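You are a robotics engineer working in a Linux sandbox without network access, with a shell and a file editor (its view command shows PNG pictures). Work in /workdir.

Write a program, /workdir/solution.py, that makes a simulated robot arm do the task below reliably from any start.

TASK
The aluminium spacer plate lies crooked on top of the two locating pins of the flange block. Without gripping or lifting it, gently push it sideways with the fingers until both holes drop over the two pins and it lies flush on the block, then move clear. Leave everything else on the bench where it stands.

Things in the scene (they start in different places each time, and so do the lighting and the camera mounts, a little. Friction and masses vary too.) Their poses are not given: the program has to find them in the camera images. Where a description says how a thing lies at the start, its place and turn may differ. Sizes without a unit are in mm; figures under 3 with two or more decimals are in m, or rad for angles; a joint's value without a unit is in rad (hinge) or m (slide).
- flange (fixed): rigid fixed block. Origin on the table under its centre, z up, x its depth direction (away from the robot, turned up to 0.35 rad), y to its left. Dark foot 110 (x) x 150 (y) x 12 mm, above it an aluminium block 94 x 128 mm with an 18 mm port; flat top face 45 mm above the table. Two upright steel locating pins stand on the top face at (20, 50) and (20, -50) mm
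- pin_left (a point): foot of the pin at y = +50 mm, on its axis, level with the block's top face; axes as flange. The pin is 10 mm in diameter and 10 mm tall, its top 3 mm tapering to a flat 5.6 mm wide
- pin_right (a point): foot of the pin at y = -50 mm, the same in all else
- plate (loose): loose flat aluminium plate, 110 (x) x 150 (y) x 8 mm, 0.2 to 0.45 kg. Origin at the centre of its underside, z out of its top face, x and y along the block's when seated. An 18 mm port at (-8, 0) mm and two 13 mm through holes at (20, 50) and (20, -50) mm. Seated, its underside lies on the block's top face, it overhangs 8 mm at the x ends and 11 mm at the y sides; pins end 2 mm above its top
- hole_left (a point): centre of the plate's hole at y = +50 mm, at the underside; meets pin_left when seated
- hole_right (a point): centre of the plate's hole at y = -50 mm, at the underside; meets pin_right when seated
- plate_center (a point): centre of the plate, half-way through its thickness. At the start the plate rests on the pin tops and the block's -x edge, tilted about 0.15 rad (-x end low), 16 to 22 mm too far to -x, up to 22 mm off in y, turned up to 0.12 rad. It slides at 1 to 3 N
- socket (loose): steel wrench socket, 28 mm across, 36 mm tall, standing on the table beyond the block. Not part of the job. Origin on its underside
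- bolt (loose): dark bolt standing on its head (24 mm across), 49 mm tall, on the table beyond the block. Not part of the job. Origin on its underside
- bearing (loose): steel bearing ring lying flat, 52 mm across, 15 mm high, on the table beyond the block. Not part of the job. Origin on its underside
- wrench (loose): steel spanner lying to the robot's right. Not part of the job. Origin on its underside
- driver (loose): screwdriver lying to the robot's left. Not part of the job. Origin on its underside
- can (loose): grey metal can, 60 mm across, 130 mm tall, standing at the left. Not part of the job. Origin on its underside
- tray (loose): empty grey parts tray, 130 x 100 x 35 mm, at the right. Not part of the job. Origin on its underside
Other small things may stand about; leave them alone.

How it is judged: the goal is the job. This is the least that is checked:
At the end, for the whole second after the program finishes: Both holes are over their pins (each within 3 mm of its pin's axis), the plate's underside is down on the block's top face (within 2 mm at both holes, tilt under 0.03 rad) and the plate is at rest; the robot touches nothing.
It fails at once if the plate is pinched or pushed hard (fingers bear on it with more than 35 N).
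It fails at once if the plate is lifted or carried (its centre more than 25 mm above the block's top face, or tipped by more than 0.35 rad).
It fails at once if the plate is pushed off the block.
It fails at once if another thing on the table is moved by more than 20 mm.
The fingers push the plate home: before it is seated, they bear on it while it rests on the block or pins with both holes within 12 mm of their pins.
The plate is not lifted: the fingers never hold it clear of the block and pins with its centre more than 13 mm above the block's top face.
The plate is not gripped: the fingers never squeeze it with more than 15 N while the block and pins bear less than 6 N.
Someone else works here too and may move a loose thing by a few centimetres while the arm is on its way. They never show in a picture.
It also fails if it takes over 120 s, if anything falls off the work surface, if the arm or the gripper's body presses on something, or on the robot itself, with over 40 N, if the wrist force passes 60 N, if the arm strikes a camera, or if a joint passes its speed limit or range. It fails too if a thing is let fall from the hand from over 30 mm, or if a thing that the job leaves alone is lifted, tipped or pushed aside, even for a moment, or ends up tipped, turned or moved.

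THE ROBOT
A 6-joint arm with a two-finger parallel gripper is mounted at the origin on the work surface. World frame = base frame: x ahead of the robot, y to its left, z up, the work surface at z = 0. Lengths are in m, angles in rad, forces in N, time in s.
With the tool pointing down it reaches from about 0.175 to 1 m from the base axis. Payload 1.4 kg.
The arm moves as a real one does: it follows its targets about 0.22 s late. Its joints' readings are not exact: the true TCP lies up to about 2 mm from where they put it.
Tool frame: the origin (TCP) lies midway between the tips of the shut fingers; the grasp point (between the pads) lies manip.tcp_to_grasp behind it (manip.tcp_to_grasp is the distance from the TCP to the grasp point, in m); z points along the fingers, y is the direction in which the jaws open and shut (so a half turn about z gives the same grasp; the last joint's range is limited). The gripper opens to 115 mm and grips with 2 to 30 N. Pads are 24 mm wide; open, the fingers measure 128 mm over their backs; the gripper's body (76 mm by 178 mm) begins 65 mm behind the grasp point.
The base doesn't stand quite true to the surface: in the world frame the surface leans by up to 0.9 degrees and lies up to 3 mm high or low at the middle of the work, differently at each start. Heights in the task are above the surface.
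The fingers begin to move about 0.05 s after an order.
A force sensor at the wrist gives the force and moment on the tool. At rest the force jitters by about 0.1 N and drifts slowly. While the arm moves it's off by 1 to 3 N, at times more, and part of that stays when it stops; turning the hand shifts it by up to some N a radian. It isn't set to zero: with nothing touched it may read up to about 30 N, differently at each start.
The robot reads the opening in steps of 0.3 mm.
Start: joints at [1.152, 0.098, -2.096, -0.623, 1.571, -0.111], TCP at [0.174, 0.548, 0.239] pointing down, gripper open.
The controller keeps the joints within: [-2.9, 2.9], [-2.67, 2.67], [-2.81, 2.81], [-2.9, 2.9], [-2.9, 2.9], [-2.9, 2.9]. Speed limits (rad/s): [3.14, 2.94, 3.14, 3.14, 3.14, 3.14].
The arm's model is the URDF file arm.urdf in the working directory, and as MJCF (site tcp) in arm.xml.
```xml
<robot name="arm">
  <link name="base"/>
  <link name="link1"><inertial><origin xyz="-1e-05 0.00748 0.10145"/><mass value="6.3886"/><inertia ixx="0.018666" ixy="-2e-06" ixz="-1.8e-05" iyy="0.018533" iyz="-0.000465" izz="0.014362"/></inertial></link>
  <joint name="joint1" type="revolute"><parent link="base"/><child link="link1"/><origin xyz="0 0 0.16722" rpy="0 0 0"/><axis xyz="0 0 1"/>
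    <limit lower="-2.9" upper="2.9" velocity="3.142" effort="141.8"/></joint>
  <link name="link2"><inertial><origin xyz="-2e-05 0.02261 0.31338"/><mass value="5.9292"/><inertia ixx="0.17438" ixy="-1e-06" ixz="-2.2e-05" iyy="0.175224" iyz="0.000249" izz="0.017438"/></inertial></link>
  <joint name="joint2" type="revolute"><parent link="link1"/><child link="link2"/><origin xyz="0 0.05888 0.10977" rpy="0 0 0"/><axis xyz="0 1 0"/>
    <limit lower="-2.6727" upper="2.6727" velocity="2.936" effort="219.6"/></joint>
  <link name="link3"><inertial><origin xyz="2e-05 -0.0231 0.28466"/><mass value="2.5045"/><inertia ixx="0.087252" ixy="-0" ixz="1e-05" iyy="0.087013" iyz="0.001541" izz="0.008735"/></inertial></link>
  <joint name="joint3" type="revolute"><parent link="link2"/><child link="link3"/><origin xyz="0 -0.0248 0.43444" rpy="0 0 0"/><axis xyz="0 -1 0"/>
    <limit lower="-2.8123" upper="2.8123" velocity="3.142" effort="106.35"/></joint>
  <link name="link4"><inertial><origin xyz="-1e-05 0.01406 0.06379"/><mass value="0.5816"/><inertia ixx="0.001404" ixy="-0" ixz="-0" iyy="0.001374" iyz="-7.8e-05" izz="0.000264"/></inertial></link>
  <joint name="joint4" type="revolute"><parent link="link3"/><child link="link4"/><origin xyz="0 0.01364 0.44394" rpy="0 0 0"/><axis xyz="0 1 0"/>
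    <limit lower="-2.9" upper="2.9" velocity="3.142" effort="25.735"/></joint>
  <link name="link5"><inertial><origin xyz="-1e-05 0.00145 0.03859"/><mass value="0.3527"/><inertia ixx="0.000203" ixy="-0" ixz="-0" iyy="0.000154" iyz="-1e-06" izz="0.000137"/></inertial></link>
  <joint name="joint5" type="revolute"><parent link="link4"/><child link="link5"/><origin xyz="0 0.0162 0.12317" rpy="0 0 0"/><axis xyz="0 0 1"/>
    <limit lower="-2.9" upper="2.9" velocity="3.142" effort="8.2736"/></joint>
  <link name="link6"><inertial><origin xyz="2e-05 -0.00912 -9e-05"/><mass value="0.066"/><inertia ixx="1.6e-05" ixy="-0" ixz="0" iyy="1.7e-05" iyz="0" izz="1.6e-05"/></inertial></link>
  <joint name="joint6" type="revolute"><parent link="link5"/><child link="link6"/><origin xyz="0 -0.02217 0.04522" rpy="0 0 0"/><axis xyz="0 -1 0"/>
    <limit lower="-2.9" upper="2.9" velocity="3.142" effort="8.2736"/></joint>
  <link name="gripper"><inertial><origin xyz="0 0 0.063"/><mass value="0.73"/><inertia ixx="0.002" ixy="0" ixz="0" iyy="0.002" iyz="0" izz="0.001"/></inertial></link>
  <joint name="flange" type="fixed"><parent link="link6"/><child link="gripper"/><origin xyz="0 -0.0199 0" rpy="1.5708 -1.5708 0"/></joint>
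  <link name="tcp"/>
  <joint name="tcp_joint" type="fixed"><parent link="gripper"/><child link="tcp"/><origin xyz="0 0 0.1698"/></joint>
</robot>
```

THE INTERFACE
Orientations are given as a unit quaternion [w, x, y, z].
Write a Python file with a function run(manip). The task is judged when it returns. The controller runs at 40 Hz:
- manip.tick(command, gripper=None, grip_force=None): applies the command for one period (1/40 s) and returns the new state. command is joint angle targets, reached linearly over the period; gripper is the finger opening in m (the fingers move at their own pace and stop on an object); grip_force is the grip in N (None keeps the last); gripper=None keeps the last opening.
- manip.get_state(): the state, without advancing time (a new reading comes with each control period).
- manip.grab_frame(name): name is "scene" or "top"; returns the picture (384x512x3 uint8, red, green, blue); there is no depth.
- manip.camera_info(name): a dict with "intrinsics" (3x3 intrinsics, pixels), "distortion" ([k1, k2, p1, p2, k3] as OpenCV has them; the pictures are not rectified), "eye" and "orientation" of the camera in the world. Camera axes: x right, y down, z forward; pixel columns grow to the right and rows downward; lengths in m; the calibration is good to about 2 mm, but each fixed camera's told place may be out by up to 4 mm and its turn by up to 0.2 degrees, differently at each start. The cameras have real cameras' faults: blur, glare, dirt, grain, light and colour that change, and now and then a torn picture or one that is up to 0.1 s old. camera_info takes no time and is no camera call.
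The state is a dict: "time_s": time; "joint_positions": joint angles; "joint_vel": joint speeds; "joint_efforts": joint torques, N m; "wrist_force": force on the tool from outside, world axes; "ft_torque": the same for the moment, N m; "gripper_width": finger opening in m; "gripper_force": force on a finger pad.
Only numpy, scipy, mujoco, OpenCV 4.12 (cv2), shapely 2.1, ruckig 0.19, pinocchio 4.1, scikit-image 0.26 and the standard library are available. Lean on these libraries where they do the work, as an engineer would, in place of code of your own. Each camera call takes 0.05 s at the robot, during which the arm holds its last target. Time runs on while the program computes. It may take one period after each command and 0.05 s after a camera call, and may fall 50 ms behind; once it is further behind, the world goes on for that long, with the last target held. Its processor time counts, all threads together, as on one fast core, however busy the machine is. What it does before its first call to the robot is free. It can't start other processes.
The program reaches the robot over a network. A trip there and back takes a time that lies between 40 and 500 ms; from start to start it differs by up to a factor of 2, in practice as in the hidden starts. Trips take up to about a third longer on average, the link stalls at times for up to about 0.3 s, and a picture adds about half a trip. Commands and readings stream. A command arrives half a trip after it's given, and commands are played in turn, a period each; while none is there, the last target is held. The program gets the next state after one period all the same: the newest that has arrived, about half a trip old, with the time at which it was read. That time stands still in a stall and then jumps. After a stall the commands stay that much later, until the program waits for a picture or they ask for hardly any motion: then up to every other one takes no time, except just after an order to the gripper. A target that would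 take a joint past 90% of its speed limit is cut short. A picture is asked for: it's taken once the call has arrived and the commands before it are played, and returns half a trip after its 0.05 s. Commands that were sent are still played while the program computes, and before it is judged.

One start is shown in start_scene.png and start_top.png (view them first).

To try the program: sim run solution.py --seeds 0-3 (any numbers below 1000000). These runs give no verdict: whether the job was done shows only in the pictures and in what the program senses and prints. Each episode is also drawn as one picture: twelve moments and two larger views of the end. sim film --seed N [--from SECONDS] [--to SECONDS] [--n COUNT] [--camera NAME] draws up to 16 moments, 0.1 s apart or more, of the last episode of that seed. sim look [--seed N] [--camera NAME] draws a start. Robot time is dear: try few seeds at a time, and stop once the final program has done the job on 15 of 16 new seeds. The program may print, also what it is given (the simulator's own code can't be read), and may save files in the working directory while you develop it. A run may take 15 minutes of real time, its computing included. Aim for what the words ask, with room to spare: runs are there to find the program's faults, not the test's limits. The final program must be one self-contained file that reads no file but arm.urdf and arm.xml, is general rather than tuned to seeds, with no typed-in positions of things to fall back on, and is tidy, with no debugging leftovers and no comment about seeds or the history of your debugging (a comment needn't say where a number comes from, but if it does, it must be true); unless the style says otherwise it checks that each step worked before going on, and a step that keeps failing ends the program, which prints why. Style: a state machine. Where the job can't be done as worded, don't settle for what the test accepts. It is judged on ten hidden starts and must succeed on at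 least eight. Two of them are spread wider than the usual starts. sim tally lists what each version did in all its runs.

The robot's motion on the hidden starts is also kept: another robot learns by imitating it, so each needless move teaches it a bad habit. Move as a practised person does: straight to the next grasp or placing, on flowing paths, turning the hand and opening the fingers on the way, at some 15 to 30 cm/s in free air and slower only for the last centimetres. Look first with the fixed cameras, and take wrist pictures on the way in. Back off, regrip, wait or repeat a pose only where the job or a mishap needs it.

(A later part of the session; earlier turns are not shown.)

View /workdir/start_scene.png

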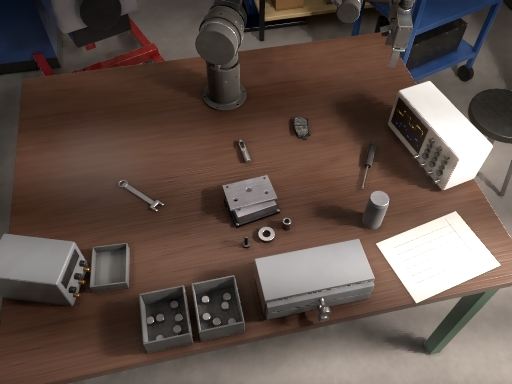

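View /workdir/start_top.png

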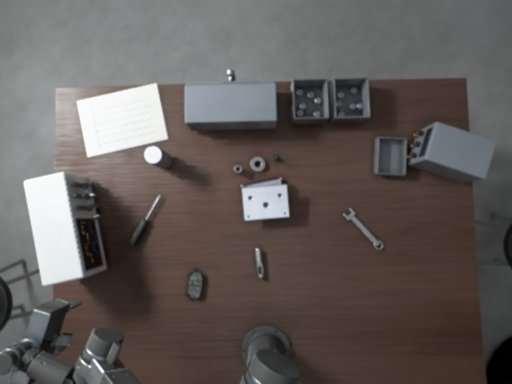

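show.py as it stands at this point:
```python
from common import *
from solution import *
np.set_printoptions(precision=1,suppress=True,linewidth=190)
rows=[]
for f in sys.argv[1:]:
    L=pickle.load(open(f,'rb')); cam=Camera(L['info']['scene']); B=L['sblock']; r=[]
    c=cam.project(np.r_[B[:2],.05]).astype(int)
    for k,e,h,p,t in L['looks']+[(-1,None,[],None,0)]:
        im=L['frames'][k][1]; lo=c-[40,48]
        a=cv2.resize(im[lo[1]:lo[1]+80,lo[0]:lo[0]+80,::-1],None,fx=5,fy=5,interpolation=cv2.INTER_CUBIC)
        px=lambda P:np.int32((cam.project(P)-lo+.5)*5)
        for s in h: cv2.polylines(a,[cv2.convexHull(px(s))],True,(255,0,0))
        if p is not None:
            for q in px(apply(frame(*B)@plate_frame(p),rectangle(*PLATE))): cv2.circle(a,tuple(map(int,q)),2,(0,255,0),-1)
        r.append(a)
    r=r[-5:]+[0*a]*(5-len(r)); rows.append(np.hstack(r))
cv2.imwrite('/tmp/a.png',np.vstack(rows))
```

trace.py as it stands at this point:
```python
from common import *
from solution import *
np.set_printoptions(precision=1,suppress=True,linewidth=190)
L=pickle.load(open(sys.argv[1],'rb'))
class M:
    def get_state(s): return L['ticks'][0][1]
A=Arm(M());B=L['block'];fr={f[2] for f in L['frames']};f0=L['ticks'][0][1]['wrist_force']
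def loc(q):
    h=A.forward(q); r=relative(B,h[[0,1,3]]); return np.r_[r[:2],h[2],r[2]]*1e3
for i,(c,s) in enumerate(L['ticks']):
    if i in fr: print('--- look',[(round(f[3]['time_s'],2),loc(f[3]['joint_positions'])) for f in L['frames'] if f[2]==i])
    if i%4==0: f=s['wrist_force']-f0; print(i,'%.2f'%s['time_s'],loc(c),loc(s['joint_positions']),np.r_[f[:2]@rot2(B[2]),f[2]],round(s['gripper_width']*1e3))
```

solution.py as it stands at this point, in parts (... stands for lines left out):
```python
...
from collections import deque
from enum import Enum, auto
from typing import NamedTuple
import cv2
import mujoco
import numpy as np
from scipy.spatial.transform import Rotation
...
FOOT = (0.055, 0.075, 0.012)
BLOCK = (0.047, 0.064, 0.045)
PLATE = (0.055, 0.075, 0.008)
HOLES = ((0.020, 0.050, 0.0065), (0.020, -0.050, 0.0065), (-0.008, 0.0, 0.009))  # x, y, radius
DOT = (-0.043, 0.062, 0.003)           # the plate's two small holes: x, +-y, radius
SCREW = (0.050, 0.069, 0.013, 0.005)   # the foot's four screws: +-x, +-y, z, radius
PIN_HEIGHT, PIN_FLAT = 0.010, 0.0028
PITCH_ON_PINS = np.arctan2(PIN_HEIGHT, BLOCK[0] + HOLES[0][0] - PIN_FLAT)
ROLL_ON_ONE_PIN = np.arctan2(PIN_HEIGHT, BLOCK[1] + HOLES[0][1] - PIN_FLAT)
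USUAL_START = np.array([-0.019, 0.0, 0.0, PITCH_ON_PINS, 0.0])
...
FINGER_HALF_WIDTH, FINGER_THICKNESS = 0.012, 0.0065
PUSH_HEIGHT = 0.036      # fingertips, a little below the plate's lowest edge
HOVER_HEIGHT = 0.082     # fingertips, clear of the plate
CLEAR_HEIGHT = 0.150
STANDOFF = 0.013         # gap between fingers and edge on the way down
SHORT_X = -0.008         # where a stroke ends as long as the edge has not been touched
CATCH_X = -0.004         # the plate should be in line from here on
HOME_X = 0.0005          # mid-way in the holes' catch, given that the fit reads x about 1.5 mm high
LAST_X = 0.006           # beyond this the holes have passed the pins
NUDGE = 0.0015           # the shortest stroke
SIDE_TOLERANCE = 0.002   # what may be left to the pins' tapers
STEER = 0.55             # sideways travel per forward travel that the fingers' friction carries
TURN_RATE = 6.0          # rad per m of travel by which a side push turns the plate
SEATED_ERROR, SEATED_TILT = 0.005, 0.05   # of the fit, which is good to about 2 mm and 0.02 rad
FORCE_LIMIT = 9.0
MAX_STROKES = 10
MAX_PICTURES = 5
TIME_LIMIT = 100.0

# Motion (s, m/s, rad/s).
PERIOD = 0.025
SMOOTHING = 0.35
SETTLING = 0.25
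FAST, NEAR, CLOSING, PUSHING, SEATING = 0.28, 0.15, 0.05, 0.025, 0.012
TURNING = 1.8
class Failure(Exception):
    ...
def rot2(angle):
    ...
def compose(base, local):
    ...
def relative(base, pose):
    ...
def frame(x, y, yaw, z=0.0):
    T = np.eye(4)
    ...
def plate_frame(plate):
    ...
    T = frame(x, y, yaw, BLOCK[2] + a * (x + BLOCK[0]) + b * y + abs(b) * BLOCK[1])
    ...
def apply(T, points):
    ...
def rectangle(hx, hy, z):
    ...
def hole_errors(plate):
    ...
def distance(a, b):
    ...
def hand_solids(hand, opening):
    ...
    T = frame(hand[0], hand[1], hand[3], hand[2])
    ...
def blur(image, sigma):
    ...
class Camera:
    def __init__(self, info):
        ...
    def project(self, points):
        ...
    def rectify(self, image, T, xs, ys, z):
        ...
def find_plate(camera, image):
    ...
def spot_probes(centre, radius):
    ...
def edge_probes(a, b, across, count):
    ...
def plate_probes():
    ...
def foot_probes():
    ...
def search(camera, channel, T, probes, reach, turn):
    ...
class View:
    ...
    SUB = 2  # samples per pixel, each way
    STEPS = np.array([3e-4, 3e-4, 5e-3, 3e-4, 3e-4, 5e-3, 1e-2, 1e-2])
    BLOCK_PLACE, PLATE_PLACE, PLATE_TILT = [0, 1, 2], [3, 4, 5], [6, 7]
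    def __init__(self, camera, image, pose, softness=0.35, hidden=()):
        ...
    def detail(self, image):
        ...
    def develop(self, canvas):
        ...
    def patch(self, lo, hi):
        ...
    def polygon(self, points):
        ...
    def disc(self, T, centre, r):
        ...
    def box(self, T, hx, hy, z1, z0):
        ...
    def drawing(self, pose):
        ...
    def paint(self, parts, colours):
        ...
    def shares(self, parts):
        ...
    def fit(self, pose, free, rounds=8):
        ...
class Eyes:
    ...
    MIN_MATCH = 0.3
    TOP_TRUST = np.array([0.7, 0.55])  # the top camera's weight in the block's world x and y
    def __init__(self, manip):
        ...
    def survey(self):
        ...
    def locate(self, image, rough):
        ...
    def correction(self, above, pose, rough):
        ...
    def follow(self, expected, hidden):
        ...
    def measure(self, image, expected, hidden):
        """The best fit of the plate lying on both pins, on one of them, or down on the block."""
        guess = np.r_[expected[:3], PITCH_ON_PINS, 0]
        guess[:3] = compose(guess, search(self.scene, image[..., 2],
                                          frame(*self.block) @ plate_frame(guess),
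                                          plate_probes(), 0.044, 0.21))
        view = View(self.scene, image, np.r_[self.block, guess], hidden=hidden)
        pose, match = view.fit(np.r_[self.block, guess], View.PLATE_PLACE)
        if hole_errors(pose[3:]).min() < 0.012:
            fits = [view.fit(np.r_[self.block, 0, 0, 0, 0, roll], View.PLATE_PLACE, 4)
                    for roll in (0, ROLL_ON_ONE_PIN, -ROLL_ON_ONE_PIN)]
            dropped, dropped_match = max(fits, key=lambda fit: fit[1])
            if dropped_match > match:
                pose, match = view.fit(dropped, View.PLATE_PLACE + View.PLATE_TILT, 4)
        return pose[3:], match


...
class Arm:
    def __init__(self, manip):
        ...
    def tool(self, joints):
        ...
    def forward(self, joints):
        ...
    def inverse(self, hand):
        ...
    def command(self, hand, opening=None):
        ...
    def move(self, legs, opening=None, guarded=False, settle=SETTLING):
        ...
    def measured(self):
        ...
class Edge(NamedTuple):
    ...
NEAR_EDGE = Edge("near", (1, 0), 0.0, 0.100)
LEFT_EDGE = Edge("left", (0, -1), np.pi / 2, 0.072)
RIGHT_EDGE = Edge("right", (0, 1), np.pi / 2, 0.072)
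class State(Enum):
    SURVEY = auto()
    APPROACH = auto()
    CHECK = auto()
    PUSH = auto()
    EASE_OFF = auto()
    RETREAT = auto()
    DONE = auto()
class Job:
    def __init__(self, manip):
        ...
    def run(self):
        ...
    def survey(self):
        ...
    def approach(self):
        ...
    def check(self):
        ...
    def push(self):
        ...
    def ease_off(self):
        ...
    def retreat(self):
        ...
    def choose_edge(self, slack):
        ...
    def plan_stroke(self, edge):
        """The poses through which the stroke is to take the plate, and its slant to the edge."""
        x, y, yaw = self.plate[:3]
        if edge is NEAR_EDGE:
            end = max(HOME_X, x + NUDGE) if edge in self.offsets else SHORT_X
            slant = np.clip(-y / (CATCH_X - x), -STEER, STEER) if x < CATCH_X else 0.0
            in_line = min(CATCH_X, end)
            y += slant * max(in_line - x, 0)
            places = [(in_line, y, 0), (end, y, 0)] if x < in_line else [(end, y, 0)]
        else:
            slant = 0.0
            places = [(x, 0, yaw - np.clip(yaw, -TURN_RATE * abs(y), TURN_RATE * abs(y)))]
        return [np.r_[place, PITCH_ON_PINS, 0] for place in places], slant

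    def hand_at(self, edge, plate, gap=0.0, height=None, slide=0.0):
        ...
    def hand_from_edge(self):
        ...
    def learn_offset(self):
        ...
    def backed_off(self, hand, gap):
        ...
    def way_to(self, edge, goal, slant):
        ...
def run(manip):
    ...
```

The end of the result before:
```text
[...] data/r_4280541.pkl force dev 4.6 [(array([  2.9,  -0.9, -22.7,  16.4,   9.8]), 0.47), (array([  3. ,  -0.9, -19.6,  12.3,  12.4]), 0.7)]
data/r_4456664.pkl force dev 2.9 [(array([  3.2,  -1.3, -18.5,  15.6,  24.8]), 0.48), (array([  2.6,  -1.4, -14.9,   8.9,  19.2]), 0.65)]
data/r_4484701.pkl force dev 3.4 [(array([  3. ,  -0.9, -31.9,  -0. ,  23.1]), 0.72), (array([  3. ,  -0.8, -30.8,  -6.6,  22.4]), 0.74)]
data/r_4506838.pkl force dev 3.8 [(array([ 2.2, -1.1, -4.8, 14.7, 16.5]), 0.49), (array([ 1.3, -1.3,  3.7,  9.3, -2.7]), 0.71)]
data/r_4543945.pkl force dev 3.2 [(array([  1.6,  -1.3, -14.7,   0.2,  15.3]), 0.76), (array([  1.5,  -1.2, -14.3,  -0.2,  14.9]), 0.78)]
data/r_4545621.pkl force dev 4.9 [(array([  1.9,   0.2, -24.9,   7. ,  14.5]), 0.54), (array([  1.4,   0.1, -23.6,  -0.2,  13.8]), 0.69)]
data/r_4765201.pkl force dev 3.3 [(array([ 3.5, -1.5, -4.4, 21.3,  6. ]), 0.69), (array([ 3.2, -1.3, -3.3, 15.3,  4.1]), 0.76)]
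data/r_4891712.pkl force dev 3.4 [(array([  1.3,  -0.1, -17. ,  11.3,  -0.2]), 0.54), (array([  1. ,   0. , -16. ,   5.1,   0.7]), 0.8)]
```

```bash
cd /workdir; python - <<'E'
s=open('solution.py').read()
def rep(a,b):
    global s
    assert s.count(a)==1,a
    s=s.replace(a,b)
rep('''                pose, match = view.fit(dropped, View.PLATE_PLACE + View.PLATE_TILT, 4)
''','''                tilted, match = view.fit(dropped, View.PLATE_PLACE + View.PLATE_TILT, 4)
                pose = np.r_[dropped[:6], tilted[6:]]
''')
rep("SEATED_ERROR, SEATED_TILT = 0.005, 0.05   # of the fit, which is good to about 2 mm and 0.02 rad\n",
"SEATED_TILT = 0.05       # half-way between flat and resting on one pin, roughly\nSEATED_ERROR = 0.008     # this close, the plate can lie flat only with the pins in its holes\n")
open('solution.py','w').write(s)
E
rm data/r_*; cat solution.py hook.py > dev.py; sim run dev.py --seeds 9-15,3 | grep -v drawn
```

```text
seed 9: ran (15.28 s, 1.18 s of it while the program computed)
  peaks (forces smoothed over 0.04 s; joint_speed as a share of its limit): {'wrist_N': 2.03, 'joint_speed': 0.48}
  printed:
      match 0.60
      3.7 s: plate at -16.7, 18.1 mm, yaw 0.104, pitch 0.155, roll 0.000
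    pushing on the left edge
      match 0.61
      6.2 s: plate at -19.1, 0.8 mm, yaw 0.002, pitch 0.155, roll 0.000
    pushing on the near edge
      match 0.63
      9.7 s: plate at -4.8, 0.4 mm, yaw 0.007, pitch 0.155, roll 0.000
    pushing on the near edge
      match 0.72
     11.4 s: plate at 1.0, -0.9 mm, yaw -0.005, pitch 0.000, roll 0.015
    The plate is seated and the hand is clear.
    {'left': np.float64(0.9), 'near': np.float64(-2.8)} [0.50314115 0.06734827 0.19243877]
    data/r_4596303.pkl
seed 10: ran (17.83 s, 0.89 s of it while the program computed)
  peaks (forces smoothed over 0.04 s; joint_speed as a share of its limit): {'wrist_N': 2.4, 'joint_speed': 0.61}
  printed:
      match 0.56
      5.3 s: plate at -17.4, -17.4 mm, yaw 0.079, pitch 0.155, roll 0.000
    pushing on the right edge
      match 0.52
      8.0 s: plate at -21.3, 0.0 mm, yaw 0.034, pitch 0.155, roll 0.000
    pushing on the near edge
      match 0.45
     11.6 s: plate at -7.1, 1.4 mm, yaw -0.002, pitch 0.155, roll 0.000
    pushing on the near edge
      match 0.53
     13.6 s: plate at 1.9, -1.6 mm, yaw 0.006, pitch 0.032, roll 0.011
    The plate is seated and the hand is clear.
    {'right': np.float64(1.2), 'near': np.float64(-0.8)} [ 0.50971369 -0.12248507 -0.24615566]
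    data/r_4873991.pkl
seed 11: ran (16.88 s, 1.15 s of it while the program computed)
  peaks (forces smoothed over 0.04 s; joint_speed as a share of its limit): {'wrist_N': 1.63, 'joint_speed': 0.53}
  printed:
      match 0.51
      4.0 s: plate at -18.7, 18.9 mm, yaw -0.079, pitch 0.155, roll 0.000
    pushing on the left edge
      match 0.48
      6.7 s: plate at -21.8, -3.5 mm, yaw -0.004, pitch 0.155, roll 0.000
    pushing on the near edge
      match 0.50
     10.5 s: plate at -9.6, -1.6 mm, yaw 0.012, pitch 0.155, roll 0.000
    pushing on the near edge
      match 0.61
     12.7 s: plate at 2.0, -0.4 mm, yaw -0.000, pitch 0.019, roll 0.006
    The plate is seated and the hand is clear.
    {'left': np.float64(-3.4), 'near': np.float64(2.3)} [ 0.46196176  0.0955025  -0.32907877]
    data/r_4390728.pkl
seed 12: ran (16.52 s, 0.99 s of it while the program computed)
  peaks (forces smoothed over 0.04 s; joint_speed as a share of its limit): {'wrist_N': 1.96, 'joint_speed': 0.67}
  printed:
      match 0.64
      4.3 s: plate at -17.6, -12.0 mm, yaw -0.088, pitch 0.155, roll 0.000
    pushing on the right edge
      match 0.63
      6.8 s: plate at -21.9, -1.3 mm, yaw -0.009, pitch 0.155, roll 0.000
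    pushing on the near edge
      match 0.63
     10.5 s: plate at -4.6, 0.1 mm, yaw 0.002, pitch 0.155, roll 0.000
    pushing on the near edge
      match 0.73
     12.3 s: plate at 3.0, -0.4 mm, yaw 0.003, pitch -0.006, roll -0.015
    The plate is seated and the hand is clear.
    {'right': np.float64(1.6), 'near': np.float64(-3.3)} [ 0.46027913  0.12306688 -0.23367386]
    data/r_4468575.pkl
seed 13: ran (16.47 s, 1.17 s of it while the program computed)
  peaks (forces smoothed over 0.04 s; joint_speed as a share of its limit): {'wrist_N': 2.19, 'joint_speed': 0.5}
  printed:
      match 0.54
      4.1 s: plate at -19.6, 19.5 mm, yaw -0.096, pitch 0.155, roll 0.000
    pushing on the left edge
      match 0.58
      match 0.57
      6.7 s: plate at -27.2, -1.3 mm, yaw -0.032, pitch 0.155, roll 0.000
    pushing on the near edge
      match 0.65
     10.9 s: plate at -6.8, -0.5 mm, yaw 0.002, pitch 0.155, roll 0.000
    pushing on the near edge
      match 0.74
     12.7 s: plate at 2.4, -0.3 mm, yaw -0.001, pitch -0.012, roll 0.016
    The plate is seated and the hand is clear.
    {'left': np.float64(-0.3), 'near': np.float64(-1.0)} [ 0.54734518 -0.02309722 -0.16555588]
    data/r_4831876.pkl
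seed 14: ran (11.77 s, 0.96 s of it while the program computed)
  peaks (forces smoothed over 0.04 s; joint_speed as a share of its limit): {'wrist_N': 2.84, 'joint_speed': 0.2}
  printed:
      match 0.64
      3.8 s: plate at -17.2, 1.2 mm, yaw 0.057, pitch 0.155, roll 0.000
    pushing on the near edge
      match 0.61
      5.9 s: plate at -10.1, 0.9 mm, yaw 0.007, pitch 0.155, roll 0.000
    pushing on the near edge
      match 0.76
      7.9 s: plate at 2.2, -0.9 mm, yaw 0.001, pitch 0.024, roll 0.006
    The plate is seated and the hand is clear.
    {'near': np.float64(2.5)} [0.50368919 0.05126391 0.24766361]
    data/r_4612052.pkl
seed 15: ran (16.62 s, 1.13 s of it while the program computed)
  peaks (forces smoothed over 0.04 s; joint_speed as a share of its limit): {'wrist_N': 1.19, 'joint_speed': 0.65}
  printed:
      match 0.64
      4.7 s: plate at -16.7, -15.6 mm, yaw -0.040, pitch 0.155, roll 0.000
    pushing on the right edge
      match 0.63
      7.1 s: plate at -22.6, 0.1 mm, yaw 0.015, pitch 0.155, roll 0.000
    pushing on the near edge
      match 0.62
     10.7 s: plate at -8.4, 0.4 mm, yaw 0.008, pitch 0.155, roll 0.000
    pushing on the near edge
      match 0.76
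     12.7 s: plate at 3.1, -0.9 mm, yaw -0.011, pitch -0.009, roll 0.020
    The plate is seated and the hand is clear.
    {'right': np.float64(0.4), 'near': np.float64(0.9)} [ 5.19275313e-01  1.54655941e-04 -3.12353713e-01]
    data/r_4412197.pkl
seed 3: ran (12.62 s, 0.98 s of it while the program computed)
  peaks (forces smoothed over 0.04 s; joint_speed as a share of its limit): {'wrist_N': 2.34, 'joint_speed': 0.22}
  printed:
      match 0.54
      4.5 s: plate at -17.6, -3.3 mm, yaw -0.076, pitch 0.155, roll 0.000
    pushing on the near edge
      match 0.56
      6.6 s: plate at -7.1, -0.0 mm, yaw 0.009, pitch 0.155, roll 0.000
    pushing on the near edge
      match 0.67
      8.6 s: plate at 3.3, -0.9 mm, yaw -0.007, pitch 0.000, roll 0.010
    The plate is seated and the hand is clear.
    {'near': np.float64(-0.4)} [ 0.48563148 -0.00182197  0.06235111]
    data/r_4439471.pkl
8 run
```

```bash
cd /workdir; python show.py data/r_4831876.pkl data/r_4412197.pkl data/r_4873991.pkl data/r_4390728.pkl; python trace.py data/r_4412197.pkl | sed -n 38,66p
```

View /tmp/a.png

```text
140 5.28 [ -20.7 -115.5   77.2 1530.5] [ -20.9 -115.    83.  1531. ] [ 0.  -0.2  0.4] 72
144 5.38 [ -20.7 -115.5   66.1 1530.6] [ -20.8 -115.1   82.6 1531. ] [ 0.1 -0.2  0.5] 72
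148 5.48 [ -20.7 -115.4   52.3 1530.6] [ -20.8 -115.2   82.3 1530.8] [-0.2 -0.1  0.5] 72
152 5.58 [ -20.7 -114.5   41.2 1530.6] [ -20.3 -115.3   81.1 1530.7] [-0.1 -0.1 -0.1] 72
156 5.67 [ -20.5 -111.4   36.7 1530.6] [ -19.6 -115.4   76.8 1530.7] [ 0.1 -0.4  0. ] 72
160 5.78 [ -20.4 -107.7   36.4 1530.6] [ -19.6 -115.4   66.8 1530.7] [-0.1 -0.3  0.8] 72
164 5.88 [ -20.3 -105.    36.4 1530.7] [ -20.7 -115.4   53.1 1530.7] [-0.2  0.4 -0.7] 72
168 5.98 [ -20.1 -102.7   36.4 1531.9] [ -21.8 -114.6   42.4 1529.2] [-0.3  0.  -1.1] 72
172 6.08 [ -19.7 -100.4   36.4 1536.2] [ -21.9 -112.2   37.4 1529.1] [-0.4  0.4 -0.2] 72
176 6.18 [ -19.2  -98.    36.4 1542.2] [ -20.8 -108.6   36.9 1530. ] [-0.  -0.1  0.9] 72
180 6.28 [ -18.6  -95.6   36.4 1548.4] [ -19.8 -105.9   37.6 1531. ] [ 0.4 -0.1  1. ] 72
184 6.38 [ -18.1  -93.3   36.4 1554.6] [ -19.4 -103.4   37.7 1532.9] [-0.4 -0.6  0.7] 72
188 6.47 [ -17.5  -90.9   36.4 1560.7] [ -19.2 -101.    37.4 1536.8] [ 0.2 -1.  -0.1] 72
192 6.58 [ -17.   -88.6   36.4 1566.5] [ -18.8  -98.6   37.  1541.6] [-0.9 -0.5  0.4] 72
196 6.67 [ -16.7  -87.3   36.4 1570. ] [ -18.5  -96.2   36.7 1546.7] [-0.3 -0.5  0.2] 72
200 6.78 [ -16.7  -87.    36.4 1570.8] [ -18.   -93.6   36.6 1553.5] [-0.9 -0.5 -0. ] 72
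204 6.88 [ -16.7  -87.    36.4 1570.8] [ -17.6  -91.5   36.5 1559.1] [-0.5 -0.4  0.4] 72
208 6.97 [ -16.7  -87.    36.4 1570.8] [ -17.1  -89.4   36.4 1564.5] [-0.7 -0.1  0.4] 72
--- look [(7.42, array([ -16.7,  -87.1,   36.4, 1570.5]))]
212 7.51 [ -16.7  -87.    36.4 1570.8] [ -16.7  -87.1   36.4 1570.6] [-0.1 -0.6  0.3] 72
216 7.61 [ -16.7  -87.5   36.4 1570.8] [ -16.7  -87.1   36.4 1570.7] [-0.3 -0.7  0.4] 72
220 7.70 [ -16.7  -89.4   38.1 1570.8] [ -16.7  -87.    36.4 1570.7] [-0.2 -0.7  0.4] 72
224 7.81 [ -16.7  -91.6   46.  1570.8] [ -16.7  -87.    36.4 1570.8] [-0.2 -0.7  0.5] 72
228 7.91 [ -16.7  -93.    59.2 1570.8] [ -16.7  -87.    36.4 1571.1] [-0.1 -0.7  0.4] 72
232 8.00 [ -17.3  -93.5   72.3 1559.5] [ -16.8  -87.2   36.3 1572.3] [-0.4  0.2  0.3] 72
236 8.10 [ -21.6  -89.5   80.2 1481.8] [ -17.2  -88.6   37.9 1572.3] [-1.   0.3  0.1] 72
240 8.20 [ -30.2  -80.2   82.  1326. ] [ -17.5  -90.6   44.9 1571.6] [-0.   0.1  0.6] 72
244 8.30 [ -40.   -69.5   82.  1148.4] [ -16.9  -92.1   57.  1568.4] [-0.8 -0.2 -0.4] 77
248 8.41 [-49.8 -58.8  82.  970.6] [ -16.9  -92.1   70.8 1534.1] [-0.7 -0.8 -0. ] 93
```

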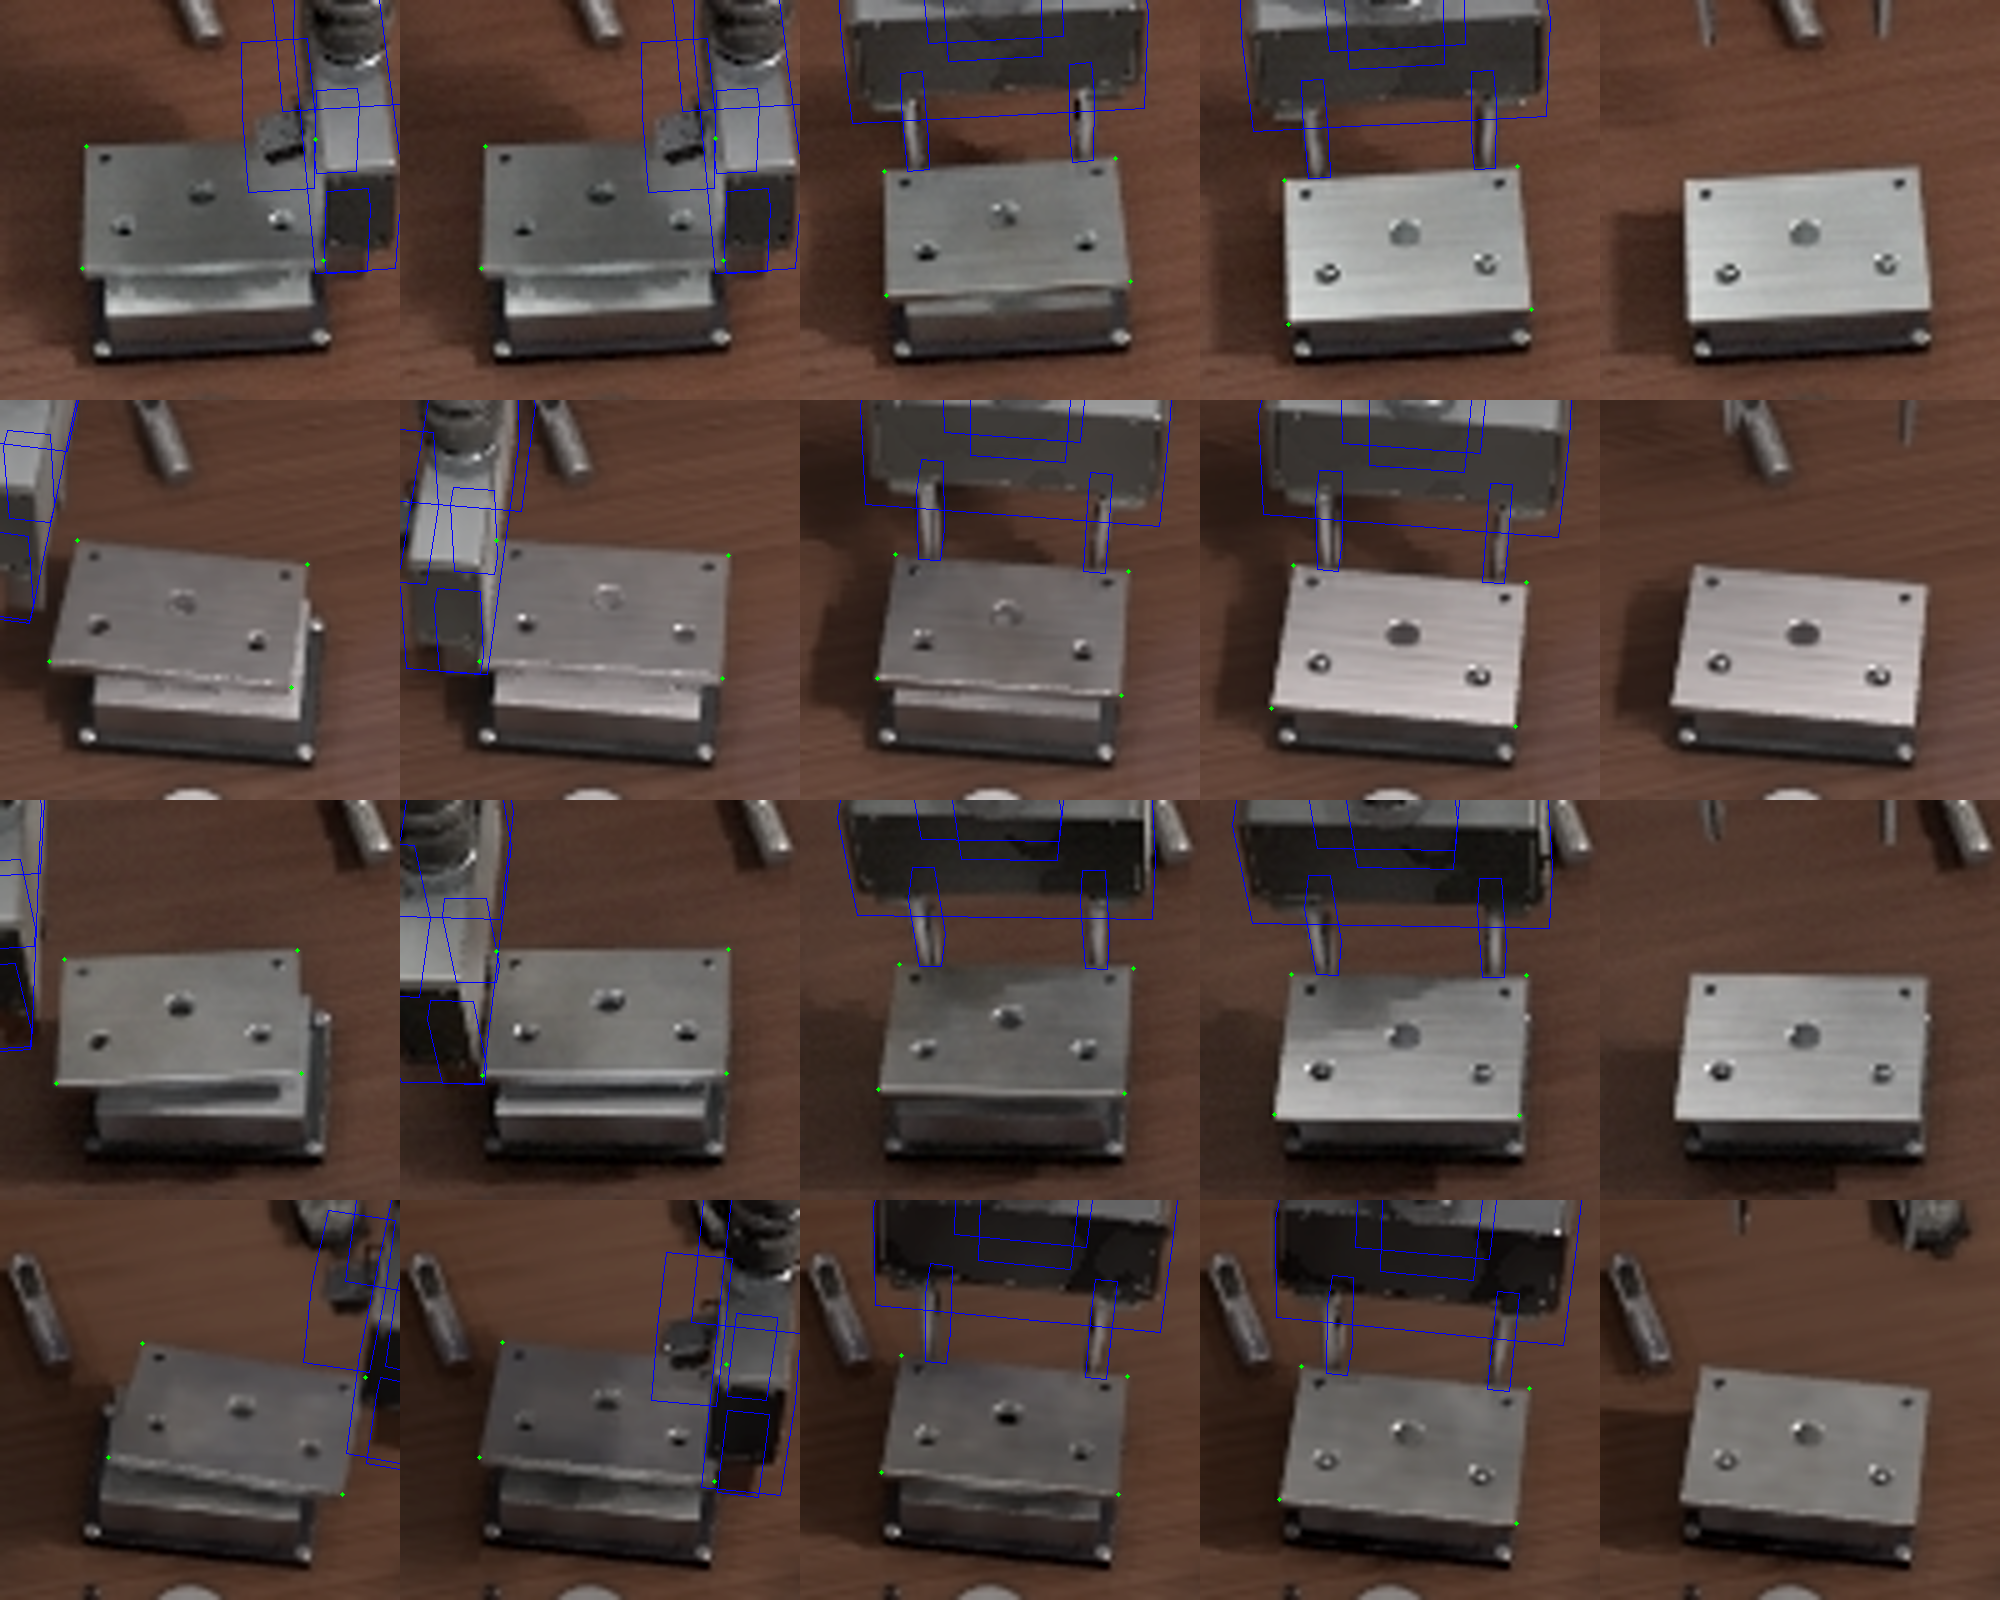

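```bash
cd /workdir; cat solution.py hook.py | sed 's/places = \[(x, 0, yaw - np/places = [(x + 0.4 * abs(y), 0, yaw - np/' > dev.py; sim run dev.py --seeds 13,15 | grep -E "seed|plate at|push|peaks"
```

```text
seed 13: ran (16.5 s, 1.24 s of it while the program computed)
  peaks (forces smoothed over 0.04 s; joint_speed as a share of its limit): {'wrist_N': 2.17, 'joint_speed': 0.5}
      4.1 s: plate at -19.6, 19.5 mm, yaw -0.096, pitch 0.155, roll 0.000
    pushing on the left edge
      6.6 s: plate at -27.5, -2.0 mm, yaw -0.062, pitch 0.155, roll 0.000
    pushing on the near edge
     10.9 s: plate at -6.9, -0.7 mm, yaw 0.003, pitch 0.155, roll 0.000
    pushing on the near edge
     12.7 s: plate at 2.3, -0.4 mm, yaw -0.001, pitch -0.009, roll 0.014
seed 15: ran (17.08 s, 1.21 s of it while the program computed)
  peaks (forces smoothed over 0.04 s; joint_speed as a share of its limit): {'wrist_N': 1.2, 'joint_speed': 0.63}
      4.7 s: plate at -16.7, -15.5 mm, yaw -0.040, pitch 0.155, roll 0.000
    pushing on the right edge
      7.2 s: plate at -22.1, 0.3 mm, yaw 0.015, pitch 0.155, roll 0.000
    pushing on the near edge
     11.2 s: plate at -8.4, 0.3 mm, yaw 0.008, pitch 0.155, roll 0.000
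    pushing on the near edge
     13.1 s: plate at 3.1, -0.9 mm, yaw -0.011, pitch -0.009, roll 0.020
seed 13 drawn, picture: /workdir/pics/film_34_13.png
seed 15 drawn, picture: /workdir/pics/film_34_15.png
```

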